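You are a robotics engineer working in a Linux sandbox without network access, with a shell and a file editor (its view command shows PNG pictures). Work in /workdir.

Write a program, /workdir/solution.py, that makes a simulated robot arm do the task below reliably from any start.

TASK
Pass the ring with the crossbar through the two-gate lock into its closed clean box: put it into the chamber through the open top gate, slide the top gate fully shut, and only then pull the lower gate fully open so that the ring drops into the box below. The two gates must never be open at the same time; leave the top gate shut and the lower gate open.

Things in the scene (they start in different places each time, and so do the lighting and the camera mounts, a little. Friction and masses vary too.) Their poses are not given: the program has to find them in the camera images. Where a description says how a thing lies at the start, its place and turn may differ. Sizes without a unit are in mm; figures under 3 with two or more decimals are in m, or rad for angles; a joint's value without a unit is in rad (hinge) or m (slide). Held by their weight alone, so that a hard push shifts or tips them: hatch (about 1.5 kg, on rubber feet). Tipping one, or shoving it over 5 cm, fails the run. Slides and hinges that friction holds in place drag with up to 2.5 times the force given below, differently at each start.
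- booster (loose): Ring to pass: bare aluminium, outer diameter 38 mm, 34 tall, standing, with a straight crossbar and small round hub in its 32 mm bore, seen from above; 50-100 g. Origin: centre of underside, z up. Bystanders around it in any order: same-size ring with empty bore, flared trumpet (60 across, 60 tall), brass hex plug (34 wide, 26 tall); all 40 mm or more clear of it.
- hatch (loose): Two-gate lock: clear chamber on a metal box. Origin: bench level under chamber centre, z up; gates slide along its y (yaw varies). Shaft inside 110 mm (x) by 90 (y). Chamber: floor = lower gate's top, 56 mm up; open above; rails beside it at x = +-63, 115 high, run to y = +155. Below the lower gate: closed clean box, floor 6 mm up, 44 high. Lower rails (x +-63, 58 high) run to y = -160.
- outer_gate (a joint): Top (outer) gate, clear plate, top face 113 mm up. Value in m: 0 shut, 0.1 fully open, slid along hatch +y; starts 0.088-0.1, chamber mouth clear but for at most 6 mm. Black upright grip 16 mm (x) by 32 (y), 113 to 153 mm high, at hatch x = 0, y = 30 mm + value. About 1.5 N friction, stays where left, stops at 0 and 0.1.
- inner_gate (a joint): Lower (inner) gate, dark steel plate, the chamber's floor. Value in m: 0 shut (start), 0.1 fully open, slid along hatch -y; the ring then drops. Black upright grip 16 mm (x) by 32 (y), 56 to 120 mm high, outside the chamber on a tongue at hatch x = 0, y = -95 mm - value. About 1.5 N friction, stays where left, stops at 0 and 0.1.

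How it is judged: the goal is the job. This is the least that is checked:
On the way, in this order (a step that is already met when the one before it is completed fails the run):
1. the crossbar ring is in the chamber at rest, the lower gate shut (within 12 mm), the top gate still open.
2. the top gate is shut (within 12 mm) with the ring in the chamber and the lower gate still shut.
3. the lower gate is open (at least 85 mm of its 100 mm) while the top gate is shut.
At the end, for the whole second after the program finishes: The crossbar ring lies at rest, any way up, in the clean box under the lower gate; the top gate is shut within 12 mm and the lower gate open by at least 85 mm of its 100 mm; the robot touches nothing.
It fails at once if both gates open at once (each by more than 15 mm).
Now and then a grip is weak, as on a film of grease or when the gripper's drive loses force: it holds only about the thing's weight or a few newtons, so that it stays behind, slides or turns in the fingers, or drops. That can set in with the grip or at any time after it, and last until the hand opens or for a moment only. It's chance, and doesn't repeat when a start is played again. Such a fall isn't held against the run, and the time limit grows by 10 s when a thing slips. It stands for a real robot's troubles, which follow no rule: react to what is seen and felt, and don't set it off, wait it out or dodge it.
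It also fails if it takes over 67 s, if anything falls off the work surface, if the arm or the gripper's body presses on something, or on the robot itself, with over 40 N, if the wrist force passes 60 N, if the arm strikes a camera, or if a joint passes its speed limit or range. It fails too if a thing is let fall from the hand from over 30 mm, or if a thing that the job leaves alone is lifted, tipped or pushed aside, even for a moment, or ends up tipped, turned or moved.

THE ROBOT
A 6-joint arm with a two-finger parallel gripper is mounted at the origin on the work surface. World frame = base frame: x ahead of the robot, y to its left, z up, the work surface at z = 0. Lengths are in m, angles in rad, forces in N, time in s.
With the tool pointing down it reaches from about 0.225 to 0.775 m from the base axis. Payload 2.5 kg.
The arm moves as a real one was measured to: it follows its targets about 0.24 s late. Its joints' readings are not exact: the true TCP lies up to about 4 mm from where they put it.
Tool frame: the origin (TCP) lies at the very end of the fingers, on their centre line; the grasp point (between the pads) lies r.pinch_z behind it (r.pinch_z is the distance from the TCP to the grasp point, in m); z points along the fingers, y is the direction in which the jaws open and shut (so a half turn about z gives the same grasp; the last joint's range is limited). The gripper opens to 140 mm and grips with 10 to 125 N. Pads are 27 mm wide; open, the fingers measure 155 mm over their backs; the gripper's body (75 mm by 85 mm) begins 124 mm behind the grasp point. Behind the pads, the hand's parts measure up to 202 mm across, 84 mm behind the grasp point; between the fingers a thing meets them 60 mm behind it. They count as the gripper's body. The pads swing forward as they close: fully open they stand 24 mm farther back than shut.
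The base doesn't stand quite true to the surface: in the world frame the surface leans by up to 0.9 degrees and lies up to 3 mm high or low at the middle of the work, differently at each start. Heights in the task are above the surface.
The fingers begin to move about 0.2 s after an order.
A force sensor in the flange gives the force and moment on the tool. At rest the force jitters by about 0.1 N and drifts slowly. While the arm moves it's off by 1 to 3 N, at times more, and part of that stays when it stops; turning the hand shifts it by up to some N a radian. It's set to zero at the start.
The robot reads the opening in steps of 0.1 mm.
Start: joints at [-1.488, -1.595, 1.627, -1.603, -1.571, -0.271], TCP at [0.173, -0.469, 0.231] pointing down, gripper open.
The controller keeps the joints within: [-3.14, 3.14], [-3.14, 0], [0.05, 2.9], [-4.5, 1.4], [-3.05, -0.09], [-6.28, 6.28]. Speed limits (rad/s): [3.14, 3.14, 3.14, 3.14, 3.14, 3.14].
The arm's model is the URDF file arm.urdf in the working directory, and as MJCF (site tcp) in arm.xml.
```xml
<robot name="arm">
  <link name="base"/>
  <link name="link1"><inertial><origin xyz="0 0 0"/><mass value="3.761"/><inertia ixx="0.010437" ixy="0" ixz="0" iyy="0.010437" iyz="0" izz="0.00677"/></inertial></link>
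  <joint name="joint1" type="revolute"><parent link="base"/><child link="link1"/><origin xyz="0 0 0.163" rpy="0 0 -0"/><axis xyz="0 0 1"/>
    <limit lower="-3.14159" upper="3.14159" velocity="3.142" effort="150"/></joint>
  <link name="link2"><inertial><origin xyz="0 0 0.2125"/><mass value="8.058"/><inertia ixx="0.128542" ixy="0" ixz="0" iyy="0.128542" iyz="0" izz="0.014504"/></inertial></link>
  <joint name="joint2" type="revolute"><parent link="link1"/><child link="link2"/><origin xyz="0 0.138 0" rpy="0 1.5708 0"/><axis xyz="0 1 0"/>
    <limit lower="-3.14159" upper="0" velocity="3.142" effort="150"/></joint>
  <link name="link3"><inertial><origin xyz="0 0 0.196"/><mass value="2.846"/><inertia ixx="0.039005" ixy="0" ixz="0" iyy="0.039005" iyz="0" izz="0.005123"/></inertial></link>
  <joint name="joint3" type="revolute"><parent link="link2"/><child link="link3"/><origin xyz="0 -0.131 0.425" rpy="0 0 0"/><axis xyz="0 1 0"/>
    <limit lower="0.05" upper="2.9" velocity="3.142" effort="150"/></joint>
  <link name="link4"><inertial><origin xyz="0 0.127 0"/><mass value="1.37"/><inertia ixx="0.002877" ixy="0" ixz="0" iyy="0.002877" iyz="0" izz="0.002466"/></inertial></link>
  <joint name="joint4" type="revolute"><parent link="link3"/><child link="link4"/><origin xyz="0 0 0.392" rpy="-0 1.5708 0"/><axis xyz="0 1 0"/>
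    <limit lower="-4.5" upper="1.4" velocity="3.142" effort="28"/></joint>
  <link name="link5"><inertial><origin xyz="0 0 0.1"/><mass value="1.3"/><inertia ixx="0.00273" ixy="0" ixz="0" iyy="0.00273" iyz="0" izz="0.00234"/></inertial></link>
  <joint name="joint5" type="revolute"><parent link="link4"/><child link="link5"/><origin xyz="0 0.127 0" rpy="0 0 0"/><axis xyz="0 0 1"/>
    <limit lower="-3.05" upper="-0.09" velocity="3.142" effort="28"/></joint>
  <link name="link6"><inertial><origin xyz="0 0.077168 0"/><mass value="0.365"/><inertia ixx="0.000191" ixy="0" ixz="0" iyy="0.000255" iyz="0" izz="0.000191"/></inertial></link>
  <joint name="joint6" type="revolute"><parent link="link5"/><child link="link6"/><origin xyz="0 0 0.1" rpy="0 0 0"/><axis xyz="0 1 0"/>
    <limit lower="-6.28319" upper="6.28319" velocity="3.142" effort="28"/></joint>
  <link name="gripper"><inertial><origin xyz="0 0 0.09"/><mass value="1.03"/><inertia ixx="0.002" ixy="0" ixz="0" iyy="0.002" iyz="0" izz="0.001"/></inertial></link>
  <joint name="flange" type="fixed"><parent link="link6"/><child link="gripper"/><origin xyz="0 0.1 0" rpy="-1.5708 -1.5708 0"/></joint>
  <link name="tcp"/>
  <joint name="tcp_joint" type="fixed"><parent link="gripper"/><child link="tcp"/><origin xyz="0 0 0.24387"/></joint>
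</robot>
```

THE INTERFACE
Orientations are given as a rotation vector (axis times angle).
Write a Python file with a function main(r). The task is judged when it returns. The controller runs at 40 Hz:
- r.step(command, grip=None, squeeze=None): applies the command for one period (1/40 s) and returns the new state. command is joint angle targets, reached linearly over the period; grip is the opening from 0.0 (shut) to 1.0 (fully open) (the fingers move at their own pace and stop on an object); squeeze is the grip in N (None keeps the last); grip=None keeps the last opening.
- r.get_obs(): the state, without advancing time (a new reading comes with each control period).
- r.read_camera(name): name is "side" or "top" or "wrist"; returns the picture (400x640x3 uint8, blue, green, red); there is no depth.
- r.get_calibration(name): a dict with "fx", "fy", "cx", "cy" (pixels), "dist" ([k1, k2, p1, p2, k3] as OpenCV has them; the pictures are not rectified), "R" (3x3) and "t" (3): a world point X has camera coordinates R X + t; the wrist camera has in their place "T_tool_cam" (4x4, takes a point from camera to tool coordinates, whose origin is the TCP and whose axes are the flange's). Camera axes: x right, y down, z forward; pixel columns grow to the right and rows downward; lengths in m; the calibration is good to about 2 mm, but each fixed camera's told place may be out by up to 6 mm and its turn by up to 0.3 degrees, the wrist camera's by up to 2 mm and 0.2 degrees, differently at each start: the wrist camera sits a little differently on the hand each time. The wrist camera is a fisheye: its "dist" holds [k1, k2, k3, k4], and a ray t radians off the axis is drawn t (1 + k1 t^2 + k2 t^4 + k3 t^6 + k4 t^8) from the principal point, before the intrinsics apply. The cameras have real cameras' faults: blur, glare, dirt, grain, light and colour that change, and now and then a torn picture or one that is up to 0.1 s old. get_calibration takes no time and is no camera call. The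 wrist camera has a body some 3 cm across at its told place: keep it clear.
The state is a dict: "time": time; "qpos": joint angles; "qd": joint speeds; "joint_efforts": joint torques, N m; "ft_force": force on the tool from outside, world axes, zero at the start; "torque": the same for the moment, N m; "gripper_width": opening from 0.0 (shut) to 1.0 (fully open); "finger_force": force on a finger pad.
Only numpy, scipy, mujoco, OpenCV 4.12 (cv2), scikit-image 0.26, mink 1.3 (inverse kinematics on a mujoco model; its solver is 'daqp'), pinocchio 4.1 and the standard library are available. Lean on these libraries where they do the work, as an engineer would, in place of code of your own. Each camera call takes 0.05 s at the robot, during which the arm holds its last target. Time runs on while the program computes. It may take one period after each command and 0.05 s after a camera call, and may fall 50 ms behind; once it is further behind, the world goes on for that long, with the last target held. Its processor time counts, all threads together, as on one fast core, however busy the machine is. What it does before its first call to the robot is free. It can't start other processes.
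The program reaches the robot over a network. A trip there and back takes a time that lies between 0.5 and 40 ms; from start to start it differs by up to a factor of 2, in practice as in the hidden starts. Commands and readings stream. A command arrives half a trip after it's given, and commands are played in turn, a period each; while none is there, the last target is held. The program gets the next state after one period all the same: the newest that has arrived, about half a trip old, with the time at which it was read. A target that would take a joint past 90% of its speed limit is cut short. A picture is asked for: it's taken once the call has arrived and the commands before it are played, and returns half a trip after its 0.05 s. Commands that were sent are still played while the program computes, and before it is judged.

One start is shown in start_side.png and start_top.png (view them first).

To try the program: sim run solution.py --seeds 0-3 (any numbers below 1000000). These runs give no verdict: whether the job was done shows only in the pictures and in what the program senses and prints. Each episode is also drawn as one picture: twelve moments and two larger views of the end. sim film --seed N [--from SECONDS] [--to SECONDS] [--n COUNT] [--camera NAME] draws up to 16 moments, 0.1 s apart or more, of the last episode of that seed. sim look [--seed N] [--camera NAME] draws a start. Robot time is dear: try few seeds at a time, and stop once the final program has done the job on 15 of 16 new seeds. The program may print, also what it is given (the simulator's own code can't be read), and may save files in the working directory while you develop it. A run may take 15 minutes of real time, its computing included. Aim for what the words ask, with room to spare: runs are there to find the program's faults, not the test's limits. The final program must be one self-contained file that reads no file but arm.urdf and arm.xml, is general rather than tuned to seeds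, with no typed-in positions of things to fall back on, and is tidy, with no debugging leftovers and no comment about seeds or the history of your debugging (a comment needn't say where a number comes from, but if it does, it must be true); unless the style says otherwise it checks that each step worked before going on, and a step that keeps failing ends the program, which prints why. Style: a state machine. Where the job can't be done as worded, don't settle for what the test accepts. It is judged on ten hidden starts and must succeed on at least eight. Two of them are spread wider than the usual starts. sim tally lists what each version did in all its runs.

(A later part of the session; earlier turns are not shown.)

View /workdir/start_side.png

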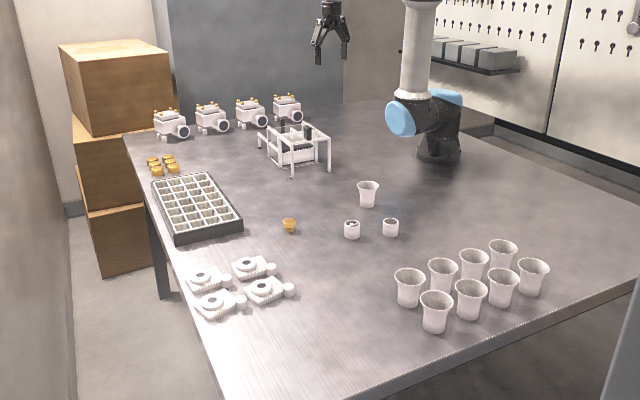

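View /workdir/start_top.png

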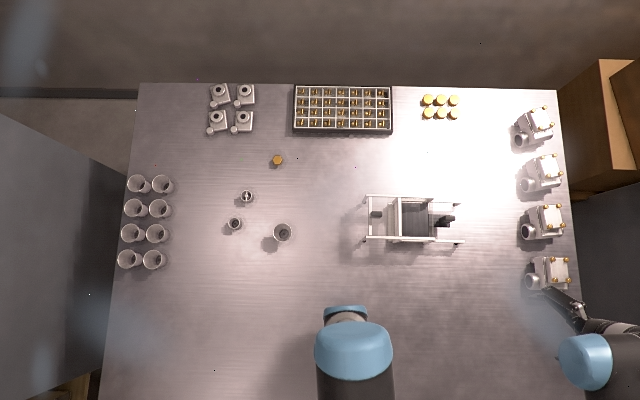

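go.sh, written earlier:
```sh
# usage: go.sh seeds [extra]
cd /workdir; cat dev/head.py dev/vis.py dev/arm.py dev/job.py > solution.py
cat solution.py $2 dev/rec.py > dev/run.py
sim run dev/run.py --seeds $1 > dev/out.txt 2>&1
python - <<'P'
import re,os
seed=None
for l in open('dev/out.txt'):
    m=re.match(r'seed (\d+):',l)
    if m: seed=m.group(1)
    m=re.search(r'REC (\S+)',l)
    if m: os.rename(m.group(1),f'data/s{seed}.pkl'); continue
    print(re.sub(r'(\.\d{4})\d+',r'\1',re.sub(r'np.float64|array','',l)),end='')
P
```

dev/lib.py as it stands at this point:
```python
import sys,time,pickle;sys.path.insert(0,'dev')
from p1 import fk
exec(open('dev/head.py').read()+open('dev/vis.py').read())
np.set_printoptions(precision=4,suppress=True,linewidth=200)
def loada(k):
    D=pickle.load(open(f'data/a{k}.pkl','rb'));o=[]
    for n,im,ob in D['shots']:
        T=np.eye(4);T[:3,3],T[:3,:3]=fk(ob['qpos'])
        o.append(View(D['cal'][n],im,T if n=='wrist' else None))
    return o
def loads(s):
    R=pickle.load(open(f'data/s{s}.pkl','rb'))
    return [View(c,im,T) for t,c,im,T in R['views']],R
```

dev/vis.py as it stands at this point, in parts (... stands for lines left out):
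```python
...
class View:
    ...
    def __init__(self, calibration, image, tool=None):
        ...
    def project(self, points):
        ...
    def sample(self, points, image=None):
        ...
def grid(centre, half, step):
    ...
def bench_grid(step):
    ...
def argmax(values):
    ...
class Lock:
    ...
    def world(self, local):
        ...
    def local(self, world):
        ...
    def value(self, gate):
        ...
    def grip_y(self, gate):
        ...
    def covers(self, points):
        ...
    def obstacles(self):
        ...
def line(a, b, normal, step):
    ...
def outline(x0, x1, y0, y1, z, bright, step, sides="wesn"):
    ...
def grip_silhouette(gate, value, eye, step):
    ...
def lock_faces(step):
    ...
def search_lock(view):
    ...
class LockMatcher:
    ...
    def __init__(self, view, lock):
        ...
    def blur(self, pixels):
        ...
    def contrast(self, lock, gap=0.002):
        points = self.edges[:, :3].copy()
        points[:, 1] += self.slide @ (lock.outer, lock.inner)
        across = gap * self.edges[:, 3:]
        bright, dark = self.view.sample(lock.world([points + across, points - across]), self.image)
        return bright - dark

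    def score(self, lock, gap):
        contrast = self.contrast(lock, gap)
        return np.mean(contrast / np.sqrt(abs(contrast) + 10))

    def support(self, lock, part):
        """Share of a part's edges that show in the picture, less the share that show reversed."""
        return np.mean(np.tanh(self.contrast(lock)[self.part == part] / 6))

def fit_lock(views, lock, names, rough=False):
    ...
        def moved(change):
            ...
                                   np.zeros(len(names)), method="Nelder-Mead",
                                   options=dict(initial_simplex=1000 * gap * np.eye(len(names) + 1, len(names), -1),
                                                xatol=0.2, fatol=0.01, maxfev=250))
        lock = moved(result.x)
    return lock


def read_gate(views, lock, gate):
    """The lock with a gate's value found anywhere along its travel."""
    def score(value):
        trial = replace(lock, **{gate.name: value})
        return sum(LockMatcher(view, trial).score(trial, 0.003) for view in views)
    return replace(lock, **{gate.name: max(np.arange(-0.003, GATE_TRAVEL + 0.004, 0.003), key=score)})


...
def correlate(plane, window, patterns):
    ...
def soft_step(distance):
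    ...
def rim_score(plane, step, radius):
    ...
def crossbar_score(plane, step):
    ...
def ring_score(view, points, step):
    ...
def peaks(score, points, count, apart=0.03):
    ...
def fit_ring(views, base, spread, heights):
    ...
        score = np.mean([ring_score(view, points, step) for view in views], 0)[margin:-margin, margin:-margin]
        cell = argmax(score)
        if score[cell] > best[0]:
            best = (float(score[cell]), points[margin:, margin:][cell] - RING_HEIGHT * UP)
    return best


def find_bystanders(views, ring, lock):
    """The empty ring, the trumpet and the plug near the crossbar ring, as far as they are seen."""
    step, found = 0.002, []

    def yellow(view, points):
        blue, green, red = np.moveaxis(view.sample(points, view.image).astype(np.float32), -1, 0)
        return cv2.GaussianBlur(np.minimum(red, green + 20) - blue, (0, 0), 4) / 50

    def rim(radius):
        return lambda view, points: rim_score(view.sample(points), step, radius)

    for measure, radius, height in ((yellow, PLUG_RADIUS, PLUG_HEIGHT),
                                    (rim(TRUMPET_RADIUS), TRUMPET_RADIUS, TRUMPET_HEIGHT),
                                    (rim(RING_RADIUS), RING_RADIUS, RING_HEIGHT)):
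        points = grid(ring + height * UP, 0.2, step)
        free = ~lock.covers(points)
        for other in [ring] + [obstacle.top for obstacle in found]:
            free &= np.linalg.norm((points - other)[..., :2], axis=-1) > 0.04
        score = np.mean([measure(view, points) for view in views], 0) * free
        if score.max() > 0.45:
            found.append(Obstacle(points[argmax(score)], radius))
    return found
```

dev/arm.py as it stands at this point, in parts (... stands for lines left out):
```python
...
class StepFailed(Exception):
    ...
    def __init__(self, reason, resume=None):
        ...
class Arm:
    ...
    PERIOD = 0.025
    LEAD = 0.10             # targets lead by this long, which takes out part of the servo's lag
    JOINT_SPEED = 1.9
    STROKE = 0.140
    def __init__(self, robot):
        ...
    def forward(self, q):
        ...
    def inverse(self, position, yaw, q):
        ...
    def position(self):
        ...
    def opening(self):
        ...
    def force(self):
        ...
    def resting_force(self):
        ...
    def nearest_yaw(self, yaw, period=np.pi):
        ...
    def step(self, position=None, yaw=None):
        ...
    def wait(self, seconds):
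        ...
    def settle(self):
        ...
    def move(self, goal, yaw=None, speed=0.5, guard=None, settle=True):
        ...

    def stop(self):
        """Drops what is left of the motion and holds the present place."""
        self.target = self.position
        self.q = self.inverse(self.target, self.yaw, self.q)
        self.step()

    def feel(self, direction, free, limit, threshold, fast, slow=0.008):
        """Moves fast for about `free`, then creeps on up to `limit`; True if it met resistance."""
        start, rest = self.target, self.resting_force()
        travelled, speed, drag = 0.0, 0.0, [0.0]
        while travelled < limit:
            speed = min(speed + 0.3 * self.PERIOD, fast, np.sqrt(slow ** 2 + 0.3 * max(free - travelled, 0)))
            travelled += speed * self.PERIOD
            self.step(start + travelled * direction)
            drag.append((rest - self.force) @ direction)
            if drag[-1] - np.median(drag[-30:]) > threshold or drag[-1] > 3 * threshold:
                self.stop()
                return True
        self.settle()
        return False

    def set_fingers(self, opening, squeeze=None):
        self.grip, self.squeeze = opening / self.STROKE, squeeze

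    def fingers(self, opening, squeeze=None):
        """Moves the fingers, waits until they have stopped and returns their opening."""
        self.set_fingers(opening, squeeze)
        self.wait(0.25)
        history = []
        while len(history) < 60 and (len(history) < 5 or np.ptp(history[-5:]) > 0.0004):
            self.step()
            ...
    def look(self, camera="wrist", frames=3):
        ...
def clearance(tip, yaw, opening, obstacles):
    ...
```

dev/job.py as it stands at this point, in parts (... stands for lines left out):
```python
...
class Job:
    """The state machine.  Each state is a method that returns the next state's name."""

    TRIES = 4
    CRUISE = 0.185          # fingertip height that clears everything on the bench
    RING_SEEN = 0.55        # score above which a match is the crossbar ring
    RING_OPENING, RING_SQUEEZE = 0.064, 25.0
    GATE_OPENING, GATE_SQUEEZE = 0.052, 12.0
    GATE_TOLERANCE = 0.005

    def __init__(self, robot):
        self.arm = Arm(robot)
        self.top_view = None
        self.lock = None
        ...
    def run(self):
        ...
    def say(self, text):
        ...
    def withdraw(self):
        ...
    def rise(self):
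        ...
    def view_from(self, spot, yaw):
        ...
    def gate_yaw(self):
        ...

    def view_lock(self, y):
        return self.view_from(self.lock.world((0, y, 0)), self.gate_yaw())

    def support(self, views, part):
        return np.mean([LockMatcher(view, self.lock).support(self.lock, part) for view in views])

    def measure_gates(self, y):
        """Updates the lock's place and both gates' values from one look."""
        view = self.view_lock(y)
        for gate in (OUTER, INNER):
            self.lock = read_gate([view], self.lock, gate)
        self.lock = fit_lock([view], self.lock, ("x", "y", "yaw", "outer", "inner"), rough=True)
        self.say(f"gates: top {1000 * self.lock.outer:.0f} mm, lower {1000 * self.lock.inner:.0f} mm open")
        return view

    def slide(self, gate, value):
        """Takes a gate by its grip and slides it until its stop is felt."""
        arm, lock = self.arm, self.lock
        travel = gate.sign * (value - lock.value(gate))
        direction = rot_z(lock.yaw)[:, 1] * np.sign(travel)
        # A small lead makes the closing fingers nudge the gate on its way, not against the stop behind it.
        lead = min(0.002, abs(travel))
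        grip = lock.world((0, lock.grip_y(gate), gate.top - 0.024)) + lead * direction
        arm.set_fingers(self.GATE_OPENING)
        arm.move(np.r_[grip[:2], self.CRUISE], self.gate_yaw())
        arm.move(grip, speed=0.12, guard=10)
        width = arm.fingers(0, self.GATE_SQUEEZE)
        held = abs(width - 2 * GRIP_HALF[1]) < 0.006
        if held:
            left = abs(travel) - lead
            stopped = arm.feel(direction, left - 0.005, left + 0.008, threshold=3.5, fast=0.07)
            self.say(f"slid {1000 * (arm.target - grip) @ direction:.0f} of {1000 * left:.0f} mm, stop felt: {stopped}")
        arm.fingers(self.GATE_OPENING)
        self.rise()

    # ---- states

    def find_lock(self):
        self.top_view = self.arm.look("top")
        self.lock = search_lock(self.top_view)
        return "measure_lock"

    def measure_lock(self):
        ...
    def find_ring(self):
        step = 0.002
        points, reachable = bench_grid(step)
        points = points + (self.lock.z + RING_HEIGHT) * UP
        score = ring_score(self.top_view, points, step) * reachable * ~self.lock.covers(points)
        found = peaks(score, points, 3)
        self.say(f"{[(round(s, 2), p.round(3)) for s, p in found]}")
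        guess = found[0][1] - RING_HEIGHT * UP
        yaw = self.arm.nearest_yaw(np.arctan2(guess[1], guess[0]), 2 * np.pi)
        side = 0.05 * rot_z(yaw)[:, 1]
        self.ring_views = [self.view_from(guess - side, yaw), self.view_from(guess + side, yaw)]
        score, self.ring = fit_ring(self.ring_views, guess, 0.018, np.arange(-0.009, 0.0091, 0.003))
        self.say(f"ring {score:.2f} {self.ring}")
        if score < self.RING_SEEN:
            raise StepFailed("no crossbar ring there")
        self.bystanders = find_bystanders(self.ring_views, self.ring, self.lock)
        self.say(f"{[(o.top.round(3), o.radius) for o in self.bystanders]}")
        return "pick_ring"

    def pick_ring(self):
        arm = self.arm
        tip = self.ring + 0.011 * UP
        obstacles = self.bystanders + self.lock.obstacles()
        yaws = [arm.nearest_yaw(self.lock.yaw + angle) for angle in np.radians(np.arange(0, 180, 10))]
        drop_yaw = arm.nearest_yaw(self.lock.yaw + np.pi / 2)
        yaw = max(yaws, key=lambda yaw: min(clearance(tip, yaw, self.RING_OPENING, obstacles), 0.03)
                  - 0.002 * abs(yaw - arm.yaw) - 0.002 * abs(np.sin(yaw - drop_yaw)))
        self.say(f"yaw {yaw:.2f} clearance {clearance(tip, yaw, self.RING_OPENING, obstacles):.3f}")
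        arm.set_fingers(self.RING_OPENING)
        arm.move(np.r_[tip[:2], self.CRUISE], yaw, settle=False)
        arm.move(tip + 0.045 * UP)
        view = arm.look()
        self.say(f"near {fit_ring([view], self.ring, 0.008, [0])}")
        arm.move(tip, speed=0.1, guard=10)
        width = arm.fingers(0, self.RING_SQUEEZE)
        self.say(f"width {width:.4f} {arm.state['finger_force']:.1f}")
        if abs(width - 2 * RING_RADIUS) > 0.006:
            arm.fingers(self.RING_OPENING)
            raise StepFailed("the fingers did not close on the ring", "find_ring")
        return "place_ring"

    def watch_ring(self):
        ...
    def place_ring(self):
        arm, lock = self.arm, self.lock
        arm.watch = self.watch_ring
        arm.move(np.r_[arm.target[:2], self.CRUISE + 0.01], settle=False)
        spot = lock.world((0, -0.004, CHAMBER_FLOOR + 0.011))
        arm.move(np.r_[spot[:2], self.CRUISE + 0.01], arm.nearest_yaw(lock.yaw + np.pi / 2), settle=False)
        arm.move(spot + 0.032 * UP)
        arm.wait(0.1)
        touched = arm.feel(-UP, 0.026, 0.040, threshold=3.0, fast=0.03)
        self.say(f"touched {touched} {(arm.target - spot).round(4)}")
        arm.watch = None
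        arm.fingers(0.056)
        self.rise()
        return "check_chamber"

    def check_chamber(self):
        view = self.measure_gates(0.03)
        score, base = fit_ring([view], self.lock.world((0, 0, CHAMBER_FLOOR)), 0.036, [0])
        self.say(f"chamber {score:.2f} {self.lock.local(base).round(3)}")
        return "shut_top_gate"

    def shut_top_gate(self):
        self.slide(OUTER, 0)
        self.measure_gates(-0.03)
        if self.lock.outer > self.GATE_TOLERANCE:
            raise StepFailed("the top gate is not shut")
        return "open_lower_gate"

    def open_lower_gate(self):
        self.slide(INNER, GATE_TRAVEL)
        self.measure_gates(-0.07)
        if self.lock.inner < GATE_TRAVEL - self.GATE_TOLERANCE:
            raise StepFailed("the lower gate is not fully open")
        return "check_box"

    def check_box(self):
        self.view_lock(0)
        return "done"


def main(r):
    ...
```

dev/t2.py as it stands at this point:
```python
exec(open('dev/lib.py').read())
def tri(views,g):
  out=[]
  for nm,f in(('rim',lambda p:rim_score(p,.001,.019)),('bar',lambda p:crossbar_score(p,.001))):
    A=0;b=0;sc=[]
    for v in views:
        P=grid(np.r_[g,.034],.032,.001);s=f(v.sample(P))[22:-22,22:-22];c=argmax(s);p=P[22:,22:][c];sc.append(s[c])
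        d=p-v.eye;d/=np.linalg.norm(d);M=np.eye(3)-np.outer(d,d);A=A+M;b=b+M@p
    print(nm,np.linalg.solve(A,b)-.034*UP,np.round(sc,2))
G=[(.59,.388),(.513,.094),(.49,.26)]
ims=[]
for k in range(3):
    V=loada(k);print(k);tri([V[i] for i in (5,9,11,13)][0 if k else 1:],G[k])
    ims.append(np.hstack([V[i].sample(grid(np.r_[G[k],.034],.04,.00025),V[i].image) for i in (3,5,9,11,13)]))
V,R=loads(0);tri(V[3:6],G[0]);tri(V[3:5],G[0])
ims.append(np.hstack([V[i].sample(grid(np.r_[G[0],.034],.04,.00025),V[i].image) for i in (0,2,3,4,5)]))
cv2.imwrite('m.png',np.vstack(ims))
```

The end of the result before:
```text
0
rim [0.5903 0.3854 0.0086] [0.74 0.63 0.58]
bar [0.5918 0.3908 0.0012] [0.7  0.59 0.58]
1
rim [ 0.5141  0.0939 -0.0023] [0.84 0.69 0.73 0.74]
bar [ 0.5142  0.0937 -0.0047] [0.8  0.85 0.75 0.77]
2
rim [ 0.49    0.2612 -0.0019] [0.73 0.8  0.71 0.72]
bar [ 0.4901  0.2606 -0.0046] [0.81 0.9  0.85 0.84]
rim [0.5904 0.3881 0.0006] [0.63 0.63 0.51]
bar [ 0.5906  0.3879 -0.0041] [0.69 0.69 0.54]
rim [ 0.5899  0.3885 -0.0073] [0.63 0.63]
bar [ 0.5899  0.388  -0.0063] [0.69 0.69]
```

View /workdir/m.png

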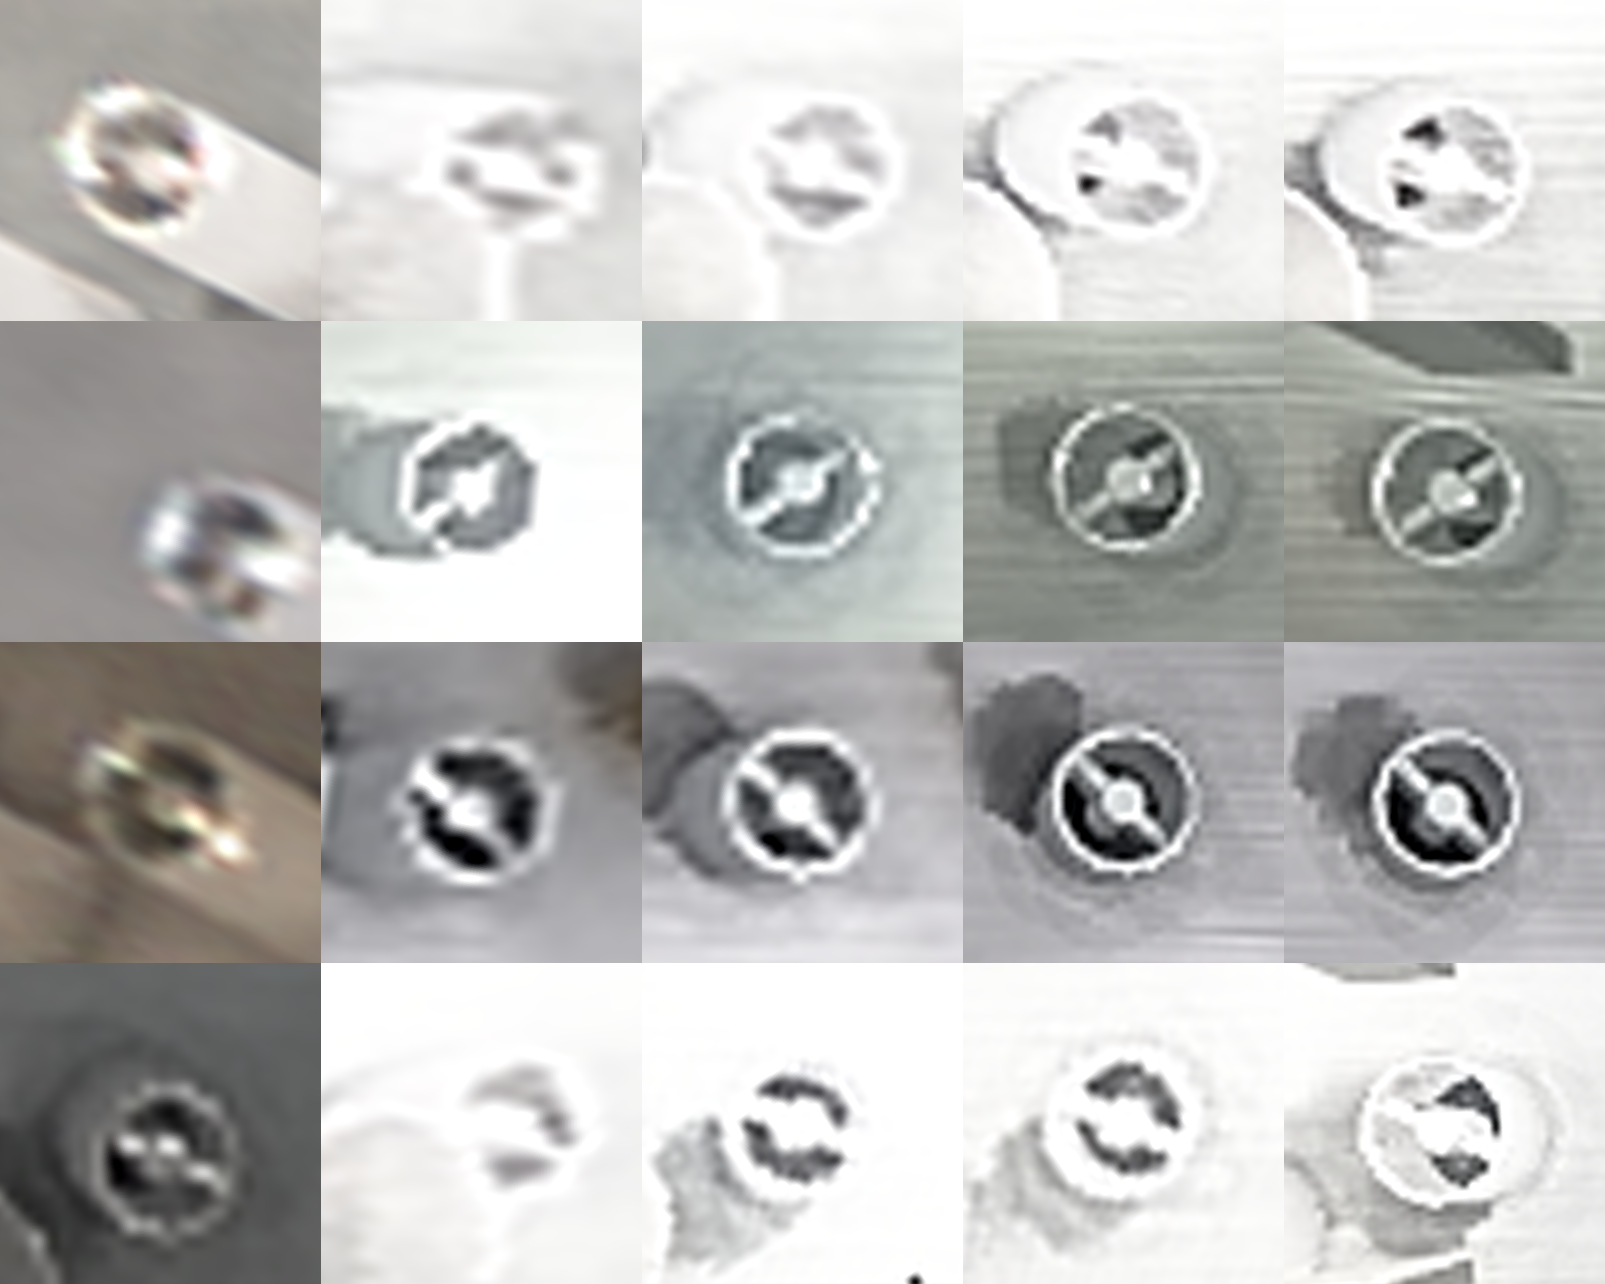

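```bash
cd /workdir; python - <<'E'
import re
def sub(s,a,b):
    assert a in s,a
    return s.replace(a,b)
def between(s,a,b,new):
    i=s.index(a);j=s.index(b,i);return s[:i]+new+s[j:]
s=open('dev/vis.py').read()
s=between(s,'def read_gate','# ------','''def read_gate(view, lock, gate):
    """The lock after one gate has been moved: finds any shove along the travel, then that gate's value."""
    matcher = LockMatcher(view, lock)
    still = matcher.part != gate.name
    shoved = [replace(lock, **dict(zip("xyz", lock.world((0, y, 0))))) for y in np.arange(-0.016, 0.017, 0.002)]
    lock = max(shoved, key=lambda trial: matcher.score(trial, 0.003, still))
    slid = [replace(lock, **{gate.name: value}) for value in np.arange(-0.002, GATE_TRAVEL + 0.004, 0.003)]
    lock = max(slid, key=lambda trial: LockMatcher(view, trial).score(trial, 0.003))
    return fit_lock([view], lock, ("x", "y", "yaw", gate.name))


''')
s=sub(s,'''    def score(self, lock, gap):
        contrast = self.contrast(lock, gap)
''','''    def score(self, lock, gap, rows=slice(None)):
        contrast = self.contrast(lock, gap)[rows]
''')
s=sub(s,'''def find_bystanders(views, ring, lock):
    """The empty ring, the trumpet and the plug near the crossbar ring, as far as they are seen."""''','''def find_bystanders(views, ring, lock):
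    """The plug, the trumpet and the empty ring around the crossbar ring, as far as they are seen."""''')
s=sub(s,"0.2, step)\n        free","0.25, step)\n        free").replace("score.max() > 0.45","score.max() > 0.35")
open('dev/vis.py','w').write(s)
s=open('dev/arm.py').read()
s=between(s,'    def feel','    def set_fingers','''    def feel(self, direction, free, limit, threshold, fast, slow=0.008):
        """Moves fast for about `free`, then creeps on up to `limit`; True if it met resistance.

        Resistance is a rise by `threshold` over the recent drag while creeping, or a hard push at any time.
        """
        start, rest = self.target, self.resting_force()
        travelled, speed, drag = 0.0, 0.0, [0.0]
        while travelled < limit:
            speed = min(speed + 0.3 * self.PERIOD, fast, np.sqrt(slow ** 2 + 0.3 * max(free - travelled, 0)))
            travelled += speed * self.PERIOD
            self.step(start + travelled * direction)
            drag.append((rest - self.force) @ direction)
            rise = drag[-1] - np.median(drag[-40:])
            if drag[-1] > 9 or (travelled > free - 0.004 and rise > threshold):
                self.stop()
                return True
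        self.settle()
        return False

''')
open('dev/arm.py','w').write(s)
s=open('dev/job.py').read()
s=between(s,'    def measure_gates','    # ---- states','''    def measure_gate(self, gate, y):
        """Updates the lock's place and one gate's value from a look at it."""
        view = self.view_lock(y)
        old = self.lock
        self.lock = read_gate(view, self.lock, gate)
        self.say(f"{gate.name} gate at {1000 * self.lock.value(gate):.0f} mm, shift {old.local(self.lock.world((0,0,0))).round(4)} {[round(float(self.support([view], p)), 2) for p in ('frame', 'outer', 'inner')]}")
        return view

    def slide(self, gate, value):
        """Slides a gate by its grip until its stop is felt.

        The fingers straddle the grip and one pad drives it.  Clamped, the grip would make the light lock
        follow the hand's path, which is never quite true to the rails, and lift it off its feet.
        """
        arm, lock = self.arm, self.lock
        sense = gate.sign * (1 if value else -1)
        # The slight downward slope makes the pad's friction press the lock onto the bench.
        direction = sense * rot_z(lock.yaw)[:, 1] - 0.016 * UP
        play = self.GATE_OPENING / 2 - GRIP_HALF[1]
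        travel = abs(value - lock.value(gate)) + play
        grip = lock.world((0, lock.grip_y(gate), gate.top - 0.020))
        arm.set_fingers(self.GATE_OPENING, self.GATE_SQUEEZE)
        arm.move(np.r_[grip[:2], self.CRUISE], self.gate_yaw())
        arm.move(grip, speed=0.12, guard=10)
        stopped = arm.feel(direction, travel - 0.004, travel + 0.005, threshold=2.0, fast=0.06)
        self.say(f"slid {1000 * (arm.target - grip) @ direction:.1f} of {1000 * travel:.1f} mm, stop felt: {stopped}")
        arm.move(arm.target - play * direction, settle=False)
        self.rise()

''')
s=sub(s,"0.052, 12.0","0.050, 40.0")
s=sub(s,"side = 0.05 *","side = 0.09 *")
s=sub(s,"        self.bystanders = find","        self.ring[2] = (self.ring[2] + 0.002 + self.lock.z) / 2\n        self.bystanders = find")
s=sub(s,"self.ring + 0.011 * UP","self.ring + 0.014 * UP").replace("CHAMBER_FLOOR + 0.011","CHAMBER_FLOOR + 0.014")
s=between(s,"        arm.move(tip + 0.045","        width = arm","        arm.move(tip + 0.06 * UP)\n        arm.move(tip, speed=0.12, guard=10)\n")
s=sub(s,"arm.move(spot + 0.032 * UP)","arm.move(spot + 0.028 * UP)")
s=sub(s,"arm.feel(-UP, 0.026, 0.040, threshold=3.0, fast=0.03)","arm.feel(-UP, 0.022, 0.038, threshold=2.5, fast=0.03)")
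s=sub(s,"arm.move(np.r_[spot[:2], self.CRUISE + 0.01], arm.nearest_yaw(lock.yaw + np.pi / 2), settle=False)","arm.move(np.r_[spot[:2], self.CRUISE + 0.01], arm.nearest_yaw(lock.yaw + np.pi / 2), 0.35, settle=False)")
s=sub(s,"self.measure_gates(0.03)","self.measure_gate(OUTER, 0.03)")
s=sub(s,"self.measure_gates(-0.03)","self.measure_gate(OUTER, -0.03)")
s=sub(s,"self.measure_gates(-0.07)","self.measure_gate(INNER, -0.07)")
s=sub(s,"self.view_lock(0)","self.view_lock(-0.01)")
open('dev/job.py','w').write(s)
E
bash dev/go.sh 0-3
```

```text
seed 0: ran (18.01 s, 2.05 s of it while the program computed)
  peaks (forces smoothed over 0.04 s; joint_speed as a share of its limit): {'wrist_N': 1.8, 'joint_speed': 0.32}
  printed:
      0.0 s  find_lock
      0.3 s  measure_lock
      4.1 s  Lock(x=(0.5878), y=(-0.1599), z=(0.0005), yaw=(-0.2919), outer=(0.1009), inner=0.0) [0.64 0.73 0.78]
      4.1 s  find_ring
      4.1 s  [(0.62, ([0.598, 0.388, 0.035])), (0.41, ([ 0.792, -0.046,  0.035])), (0.4, ([0.322, 0.59 , 0.035]))]
      7.5 s  ring 0.54 [ 0.5895      0.388      -0.0024]
      7.5 s  find_ring failed: no crossbar ring there
      7.5 s  find_ring
      7.5 s  [(0.62, ([0.598, 0.388, 0.035])), (0.41, ([ 0.792, -0.046,  0.035])), (0.4, ([0.322, 0.59 , 0.035]))]
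     10.5 s  ring 0.54 [ 0.5895      0.388      -0.0024]
     10.5 s  find_ring failed: no crossbar ring there
     10.5 s  find_ring
     10.5 s  [(0.62, ([0.598, 0.388, 0.035])), (0.41, ([ 0.792, -0.046,  0.035])), (0.4, ([0.322, 0.59 , 0.035]))]
     13.4 s  ring 0.54 [ 0.5905      0.388      -0.0024]
     13.4 s  find_ring failed: no crossbar ring there
     13.4 s  find_ring
     13.4 s  [(0.62, ([0.598, 0.388, 0.035])), (0.41, ([ 0.792, -0.046,  0.035])), (0.4, ([0.322, 0.59 , 0.035]))]
     16.5 s  ring 0.54 [ 0.5905      0.388      -0.0024]
     16.5 s  find_ring failed: no crossbar ring there
     16.5 s  giving up, as find_ring keeps failing: no crossbar ring there
seed 1: ran (34.95 s, 1.4 s of it while the program computed)
  peaks (forces smoothed over 0.04 s; joint_speed as a share of its limit): {'wrist_N': 13.01, 'joint_speed': 0.57}
  printed:
      0.0 s  find_lock
      0.3 s  measure_lock
      4.1 s  Lock(x=(0.4434), y=(-0.0351), z=(0.0001), yaw=(0.2674), outer=(0.0940), inner=0.0) [0.89 0.93 0.64]
      4.1 s  find_ring
      4.1 s  [(0.71, ([0.526, 0.314, 0.034])), (0.51, ([ 0.778, -0.054,  0.034])), (0.44, ([ 0.138, -0.748,  0.034]))]
      7.3 s  ring 0.73 [ 0.5265      0.307      -0.0028]
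      7.3 s  [(([0.451, 0.371, 0.026]), 0.02), (([0.602, 0.353, 0.06 ]), 0.03), (([0.457, 0.213, 0.034]), 0.019)]
      7.3 s  pick_ring
      7.3 s  yaw 0.62 clearance 0.037
     10.8 s  width 0.0351 24.9
     10.8 s  place_ring
     16.0 s  touched True [ 0.     -0.0001  0.001 ]
     17.0 s  check_chamber
     19.0 s  outer gate at 93 mm, shift [0.     0.0007 0.    ] [0.94, 0.84, 0.89]
     19.0 s  chamber 0.79 [-0.001 -0.003  0.056]
     19.0 s  shut_top_gate
     23.5 s  slid 101.7 of 102.1 mm, stop felt: True
     25.4 s  outer gate at 1 mm, shift [0.0001 0.0008 0.    ] [0.87, 0.93, 0.48]
     25.4 s  open_lower_gate
     30.4 s  slid 109.1 of 109.0 mm, stop felt: True
     32.6 s  inner gate at 100 mm, shift [0.0005 0.0003 0.    ] [0.82, 0.92, 0.8]
     32.6 s  check_box
     33.6 s  done: the ring is in the clean box, the top gate shut and the lower gate open
seed 2: ran (35.79 s, 1.58 s of it while the program computed)
  peaks (forces smoothed over 0.04 s; joint_speed as a share of its limit): {'wrist_N': 7.78, 'joint_speed': 0.56}
  printed:
      0.0 s  find_lock
      0.3 s  measure_lock
      4.4 s  Lock(x=(0.5975), y=(-0.1045), z=(-0.0035), yaw=(-0.2470), outer=(0.1065), inner=0.0) [0.6  0.89 0.45]
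      4.4 s  find_ring
      4.4 s  [(0.73, ([0.522, 0.094, 0.03 ])), (0.4, ([ 0.16 , -0.688,  0.03 ])), (0.39, ([0.478, 0.592, 0.03 ]))]
      7.6 s  ring 0.74 [ 0.5135      0.094      -0.0035]
      7.6 s  [(([0.6  , 0.228, 0.023]), 0.02), (([0.634, 0.326, 0.057]), 0.03), (([0.466, 0.344, 0.031]), 0.019)]
      7.6 s  pick_ring
      7.6 s  yaw -0.25 clearance 0.042
     10.9 s  width 0.0356 24.8
     10.9 s  place_ring
     15.6 s  touched True [-0.     -0.     -0.0001]
     16.7 s  check_chamber
     18.6 s  outer gate at 98 mm, shift [-0.0003  0.0091  0.    ] [0.81, 0.93, 0.39]
     18.6 s  chamber 0.77 [-0.001 -0.015  0.056]
     18.6 s  shut_top_gate
     23.1 s  slid 104.8 of 106.6 mm, stop felt: True
     25.0 s  outer gate at -6 mm, shift [0.0004 0.0072 0.    ] [0.66, 0.96, 0.43]
     25.0 s  open_lower_gate
     31.2 s  slid 114.1 of 109.0 mm, stop felt: False
     33.3 s  inner gate at 103 mm, shift [0.0004 0.0001 0.    ] [0.74, 0.93, 0.47]
     33.3 s  check_box
     34.5 s  done: the ring is in the clean box, the top gate shut and the lower gate open
seed 3: stopped at 26.76 s: the force at the wrist passed 60 N (26.76 s, 1.3 s of it while the program computed)
  peaks (forces smoothed over 0.04 s; joint_speed as a share of its limit): {'wrist_N': 64.29, 'joint_speed': 0.56}
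  printed:
      0.0 s  find_lock
      0.3 s  measure_lock
      4.0 s  Lock(x=(0.4342), y=(-0.1049), z=(-0.0041), yaw=(0.0515), outer=(0.0904), inner=0.0) [0.92 0.91 0.58]
      4.0 s  find_ring
      4.0 s  [(0.82, ([0.492, 0.256, 0.03 ])), (0.48, ([ 0.79 , -0.026,  0.03 ])), (0.47, ([0.79 , 0.066, 0.03 ]))]
      7.0 s  ring 0.76 [ 0.4895      0.261      -0.0041]
      7.0 s  [(([0.464, 0.345, 0.023]), 0.02), (([0.486, 0.169, 0.057]), 0.03), (([0.632, 0.353, 0.031]), 0.019)]
      7.0 s  pick_ring
      7.0 s  yaw 1.10 clearance 0.033
     10.7 s  width 0.0371 24.7
     10.7 s  place_ring
     16.1 s  touched True [ 0.      0.     -0.0012]
     17.2 s  check_chamber
     19.2 s  outer gate at 94 mm, shift [-0.0004 -0.0041  0.    ] [0.9, 0.97, 0.34]
     19.2 s  chamber 0.82 [-0.    -0.001  0.056]
     19.2 s  shut_top_gate
     23.2 s  slid 97.9 of 102.9 mm, stop felt: True
     25.1 s  outer gate at 15 mm, shift [0.0006 0.0111 0.    ] [0.88, 0.3, 0.51]
     25.1 s  shut_top_gate failed: the top gate is not shut
     25.1 s  shut_top_gate
seed 0 drawn, picture: /workdir/pics/film_10_0.png
seed 1 drawn, picture: /workdir/pics/film_10_1.png
seed 2 drawn, picture: /workdir/pics/film_10_2.png
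seed 3 drawn, picture: /workdir/pics/film_10_3.png
4 run
```

```bash
cd /workdir; cat > dev/ov.py <<'E'
exec(open('dev/lib.py').read())
def over(v,L,K=4,dots=True):
    c=np.array(v.project(L.world([[0,0,.08]]))).ravel().astype(int);x0,y0=max(c[0]-115,0),max(c[1]-50,0)
    im=cv2.resize(v.image[y0:y0+100,x0:x0+230],None,fx=K,fy=K,interpolation=cv2.INTER_CUBIC)
    if dots:
      m=LockMatcher(v,L);P=m.edges[:,:3].copy();P[:,1]+=m.slide@(L.outer,L.inner);u,w=v.project(L.world(P));C=m.contrast(L)
      for a,b,cc in zip(u,w,C): cv2.circle(im,(int((a-x0+.5)*K),int((b-y0+.5)*K)),1,(0,200,0) if cc>3 else (0,0,255),-1)
    return im
if __name__=='__main__':
  ims=[]
  for a in sys.argv[1:]:
    s,idx=a.split(':');V,R=loads(s)
    for i in idx.split(','):
        i=int(i);t=R['views'][i][0];L=Lock(**next((x[2] for x in R['say'] if x[0]>=t-1e-6),R['say'][-1][2]));ims.append(over(V[i],L))
  if len(ims)%2: ims.append(ims[0]*0)
  cv2.imwrite('m.png',np.vstack([np.hstack(ims[i:i+2]) for i in range(0,len(ims),2)]))
E
python dev/ov.py 2:1,2,5,6 3:1,2,5,6 1:6,8
```

View /workdir/m.png

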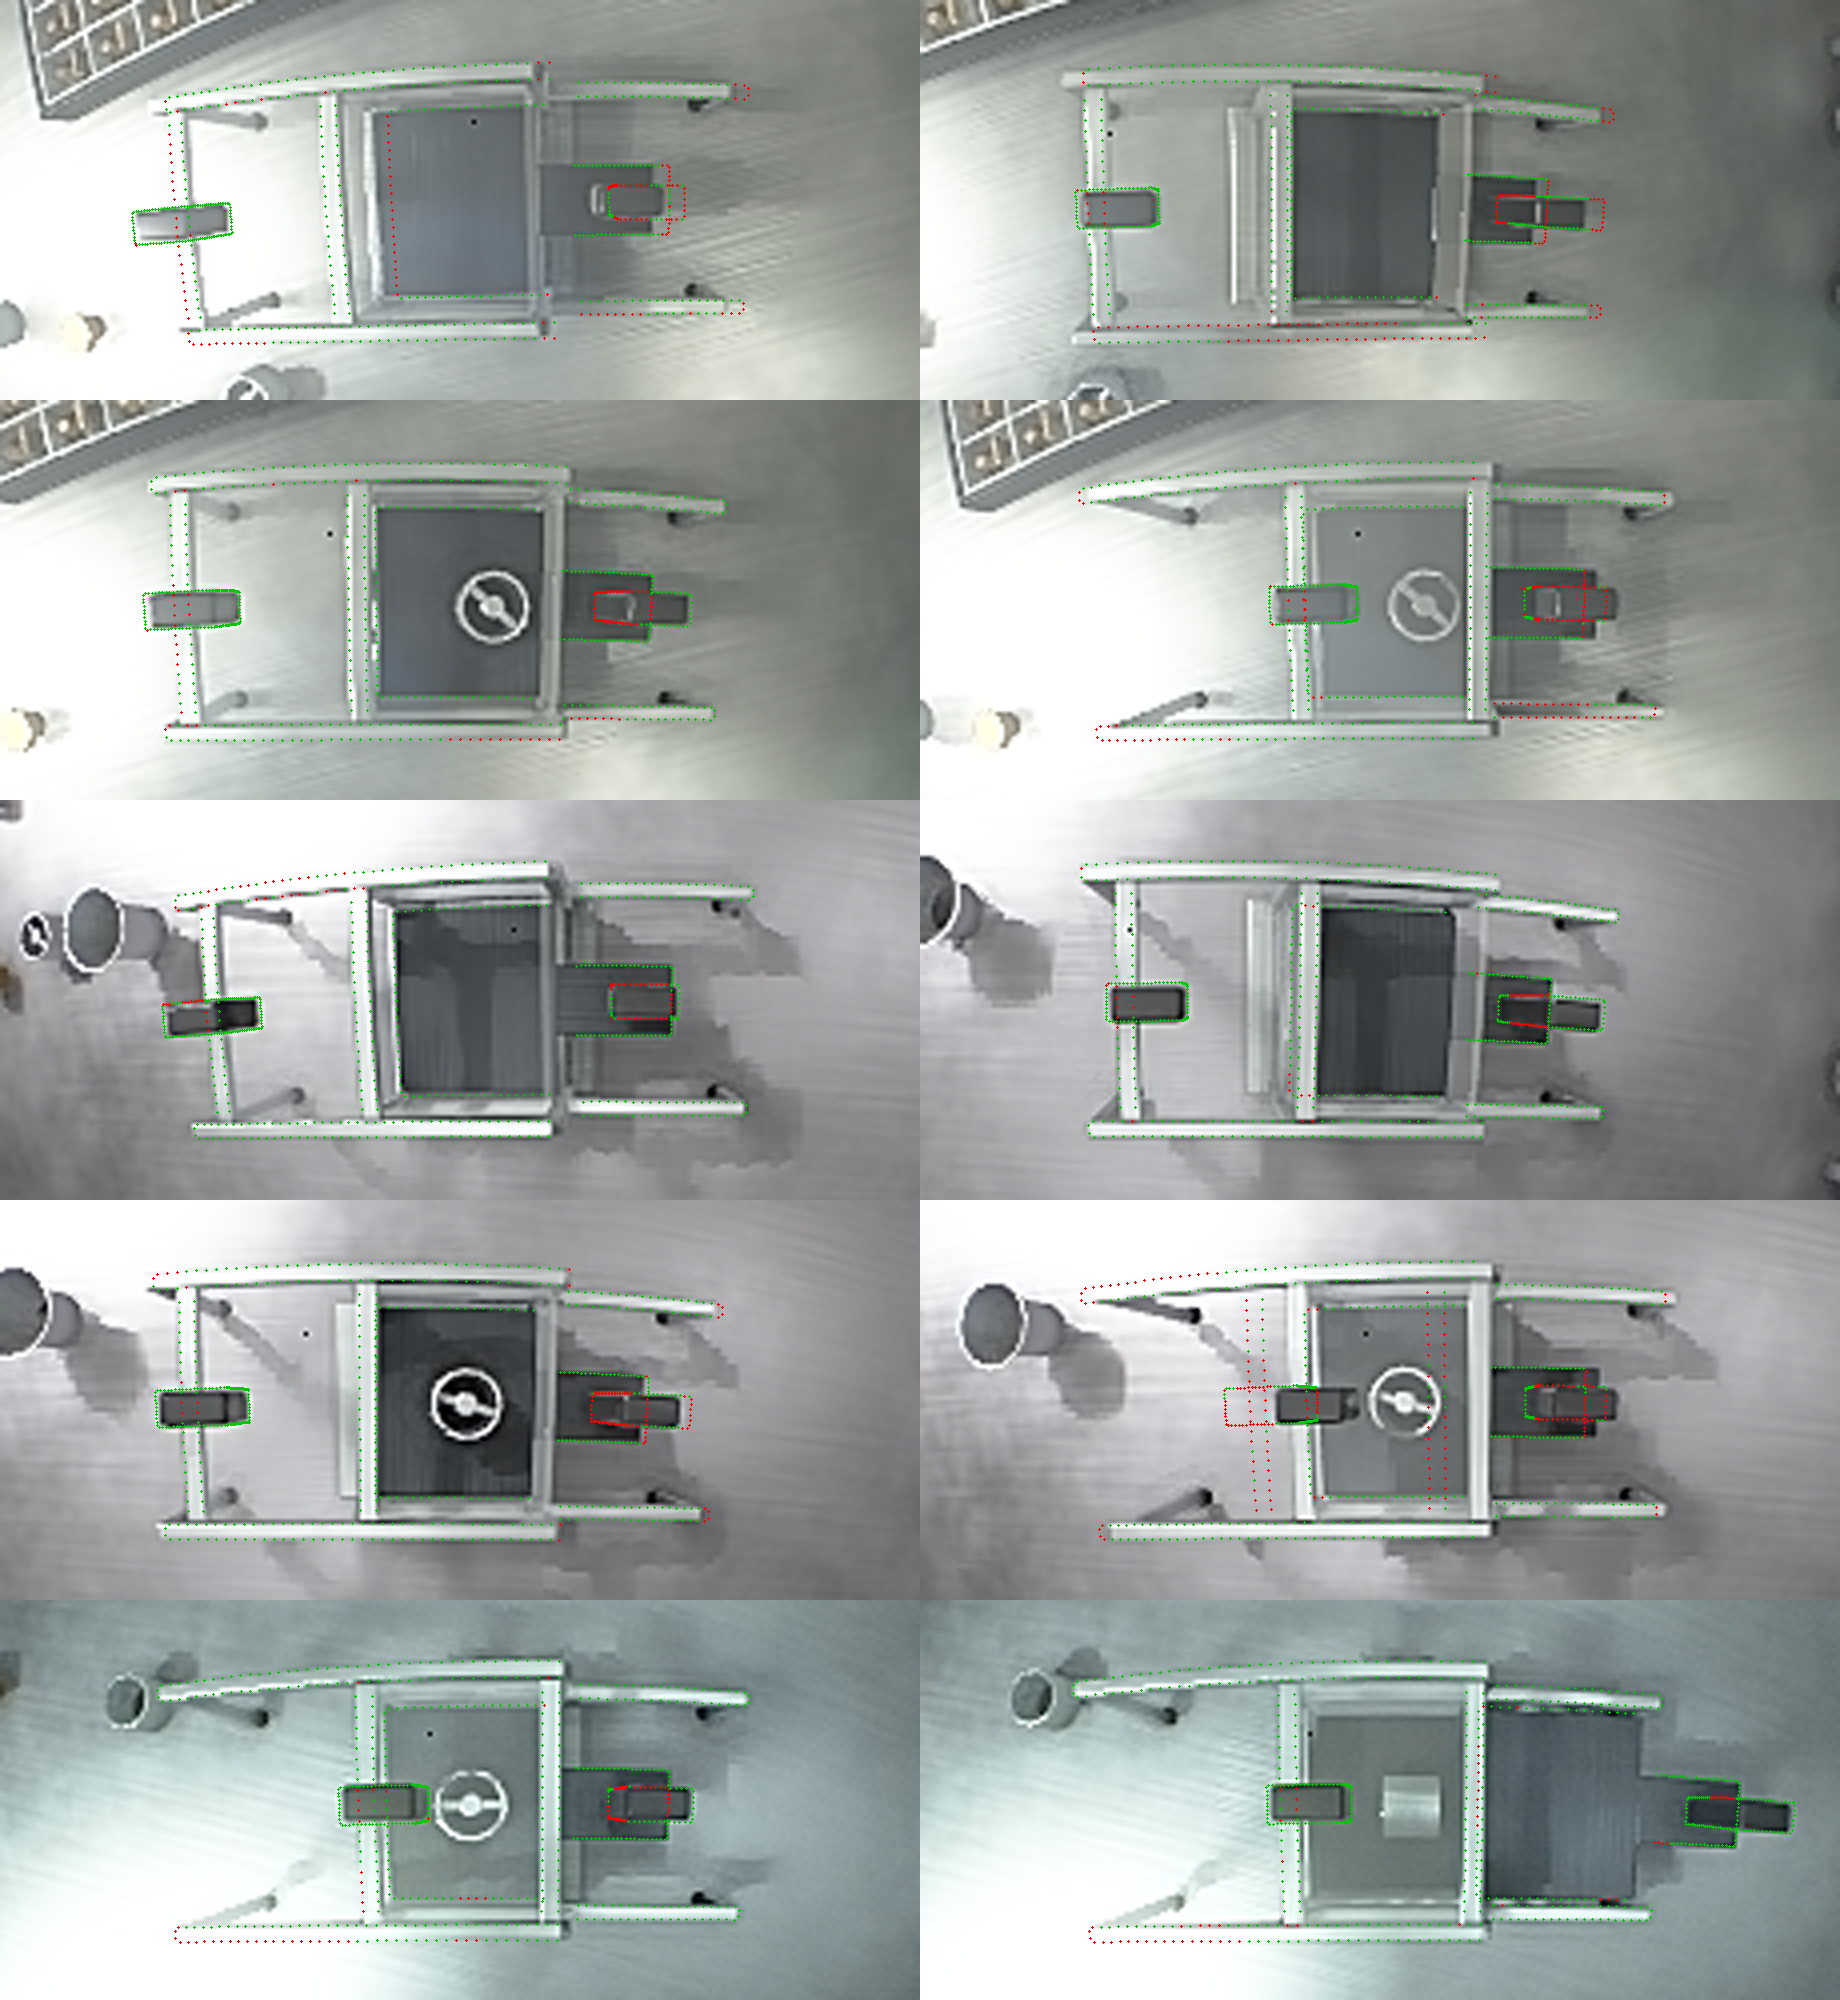

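```bash
cd /workdir; cat > dev/t3.py <<'E'
exec(open('dev/lib.py').read())
items=[]
for s,idx in((1,(1,2,6,7)),(3,(1,2))):
    V,R=loads(s)
    for i in idx:
        t=R['views'][i][0];items.append((V[i],Lock(**next(x[2] for x in R['say'] if x[0]>=t-1e-6))))
def prof(name,a,b,n,part=0):
    o=[]
    for v,L in items:
        E=line(a,b,n,.001);P=E[:,:3]+(0,[0,L.outer,-L.inner][part],0);d=np.arange(-.005,.0051,.00025)
        I=v.sample(L.world(P[None]+d[:,None,None]*np.array(n))).mean(1);g=ndimage.gaussian_filter1d(I,3,order=1);o.append(d[np.argmax(g)]*1000*sum(n))
    print(name,np.round(o,1))
for sx in(-1,1):
  for e in(-1,1):
    x=sx*.063+e*.004;prof(f'up {x:.3f}',(x,-.04,.115),(x,.14,.115),(-e,0,0));prof(f'lo {x:.3f}',(x,-.15,.058),(x,-.07,.058),(-e,0,0))
  x=sx*.063
  prof('upend155',(x-.002,.155,.115),(x+.002,.155,.115),(0,-1,0));prof('upend-50',(x-.002,-.05,.115),(x+.002,-.05,.115),(0,1,0));prof('loend',(x-.002,-.16,.058),(x+.002,-.16,.058),(0,1,0))
  prof('tongue side',(sx*.02,-.11,.056),(sx*.02,-.07,.056),(sx,0,0),2);prof('tongue end',(sx*.012,-.114,.056),(sx*.018,-.114,.056),(0,-1,0),2)
  prof('floor',(sx*.055,-.03,.056),(sx*.055,.03,.056),(sx,0,0),2)
for y,n in((-.0485,1),(-.0405,-1),(.0405,1),(.0485,-1)): prof(f'bar {y}',(.015,y,.113),(.05,y,.113),(0,n,0),1)
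ims=[]
for v,L in items:
    r=[]
    for x in(-.063,.063):
        for y in(-.15,.15):
            im=v.sample(L.world(grid((x,y,.003),.025,.00025)),v.image);im[100,::4]=im[::4,100]=(0,0,255);im[[60,140],::10]=im[::10,[60,140]]=(0,0,255);r.append(im)
    ims.append(np.vstack(r))
cv2.imwrite('m.png',np.hstack(ims))
E
python dev/t3.py
```

View /workdir/m.png

```text
up -0.067 [2.5 0.8 2.5 2.5 0.8 0.5]
lo -0.067 [ 2.   0.3  0.  -0.2  2.   0.8]
up -0.059 [-0.  -1.3 -0.8 -0.8  0.5 -1.5]
lo -0.059 [-0.5 -0.8 -1.  -2.   0.7  0.2]
upend155 [ 1.2 -0.  -3.  -4.3  1.2  0.2]
upend-50 [2.5 2.  1.3 1.3 1.  1.3]
loend [3.3 2.  1.8 0.5 1.8 2.5]
tongue side [ 0.2 -0.5 -0.8 -0.8 -0.3 -0.8]
tongue end [ 1.2  1.2 -0.5 -1.  -0.3 -0.3]
floor [-0.3 -0.8 -0.8  0.5 -3.3 -0. ]
up 0.059 [0.8 0.8 0.8 0.3 1.3 0.3]
lo 0.059 [ 1.3 -0.5  0.3 -0.5  1.3  0.5]
up 0.067 [-0.  -1.  -0.3 -0.8 -0.5 -1.5]
lo 0.067 [-0.8 -1.8 -1.3 -1.5 -0.3 -1.5]
upend155 [ 2.2  1.2 -0.5 -0.3  2.2 -0.5]
upend-50 [2.3 3.3 0.5 0.3 1.3 0.3]
loend [2.8 3.5 1.3 1.3 1.3 1.8]
tongue side [ 0.  -0.2  0.3 -0.7  1.3  0. ]
tongue end [ 1.5  1.  -0.3  0.2 -0.  -0.8]
floor [-0.5 -1.2 -1.   3.8  0.3 -0.5]
bar -0.0485 [-0.5 -0.5 -0.2 -0.2  0.  -1.2]
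bar -0.0405 [-0.5 -0.3  1.2  1.2  0.5  0.7]
bar 0.0405 [-1.2 -0.5 -1.2 -1.2 -0.7 -1.7]
bar 0.0485 [-0.5 -0.5 -0.  -0.8  0.7 -0.3]
```

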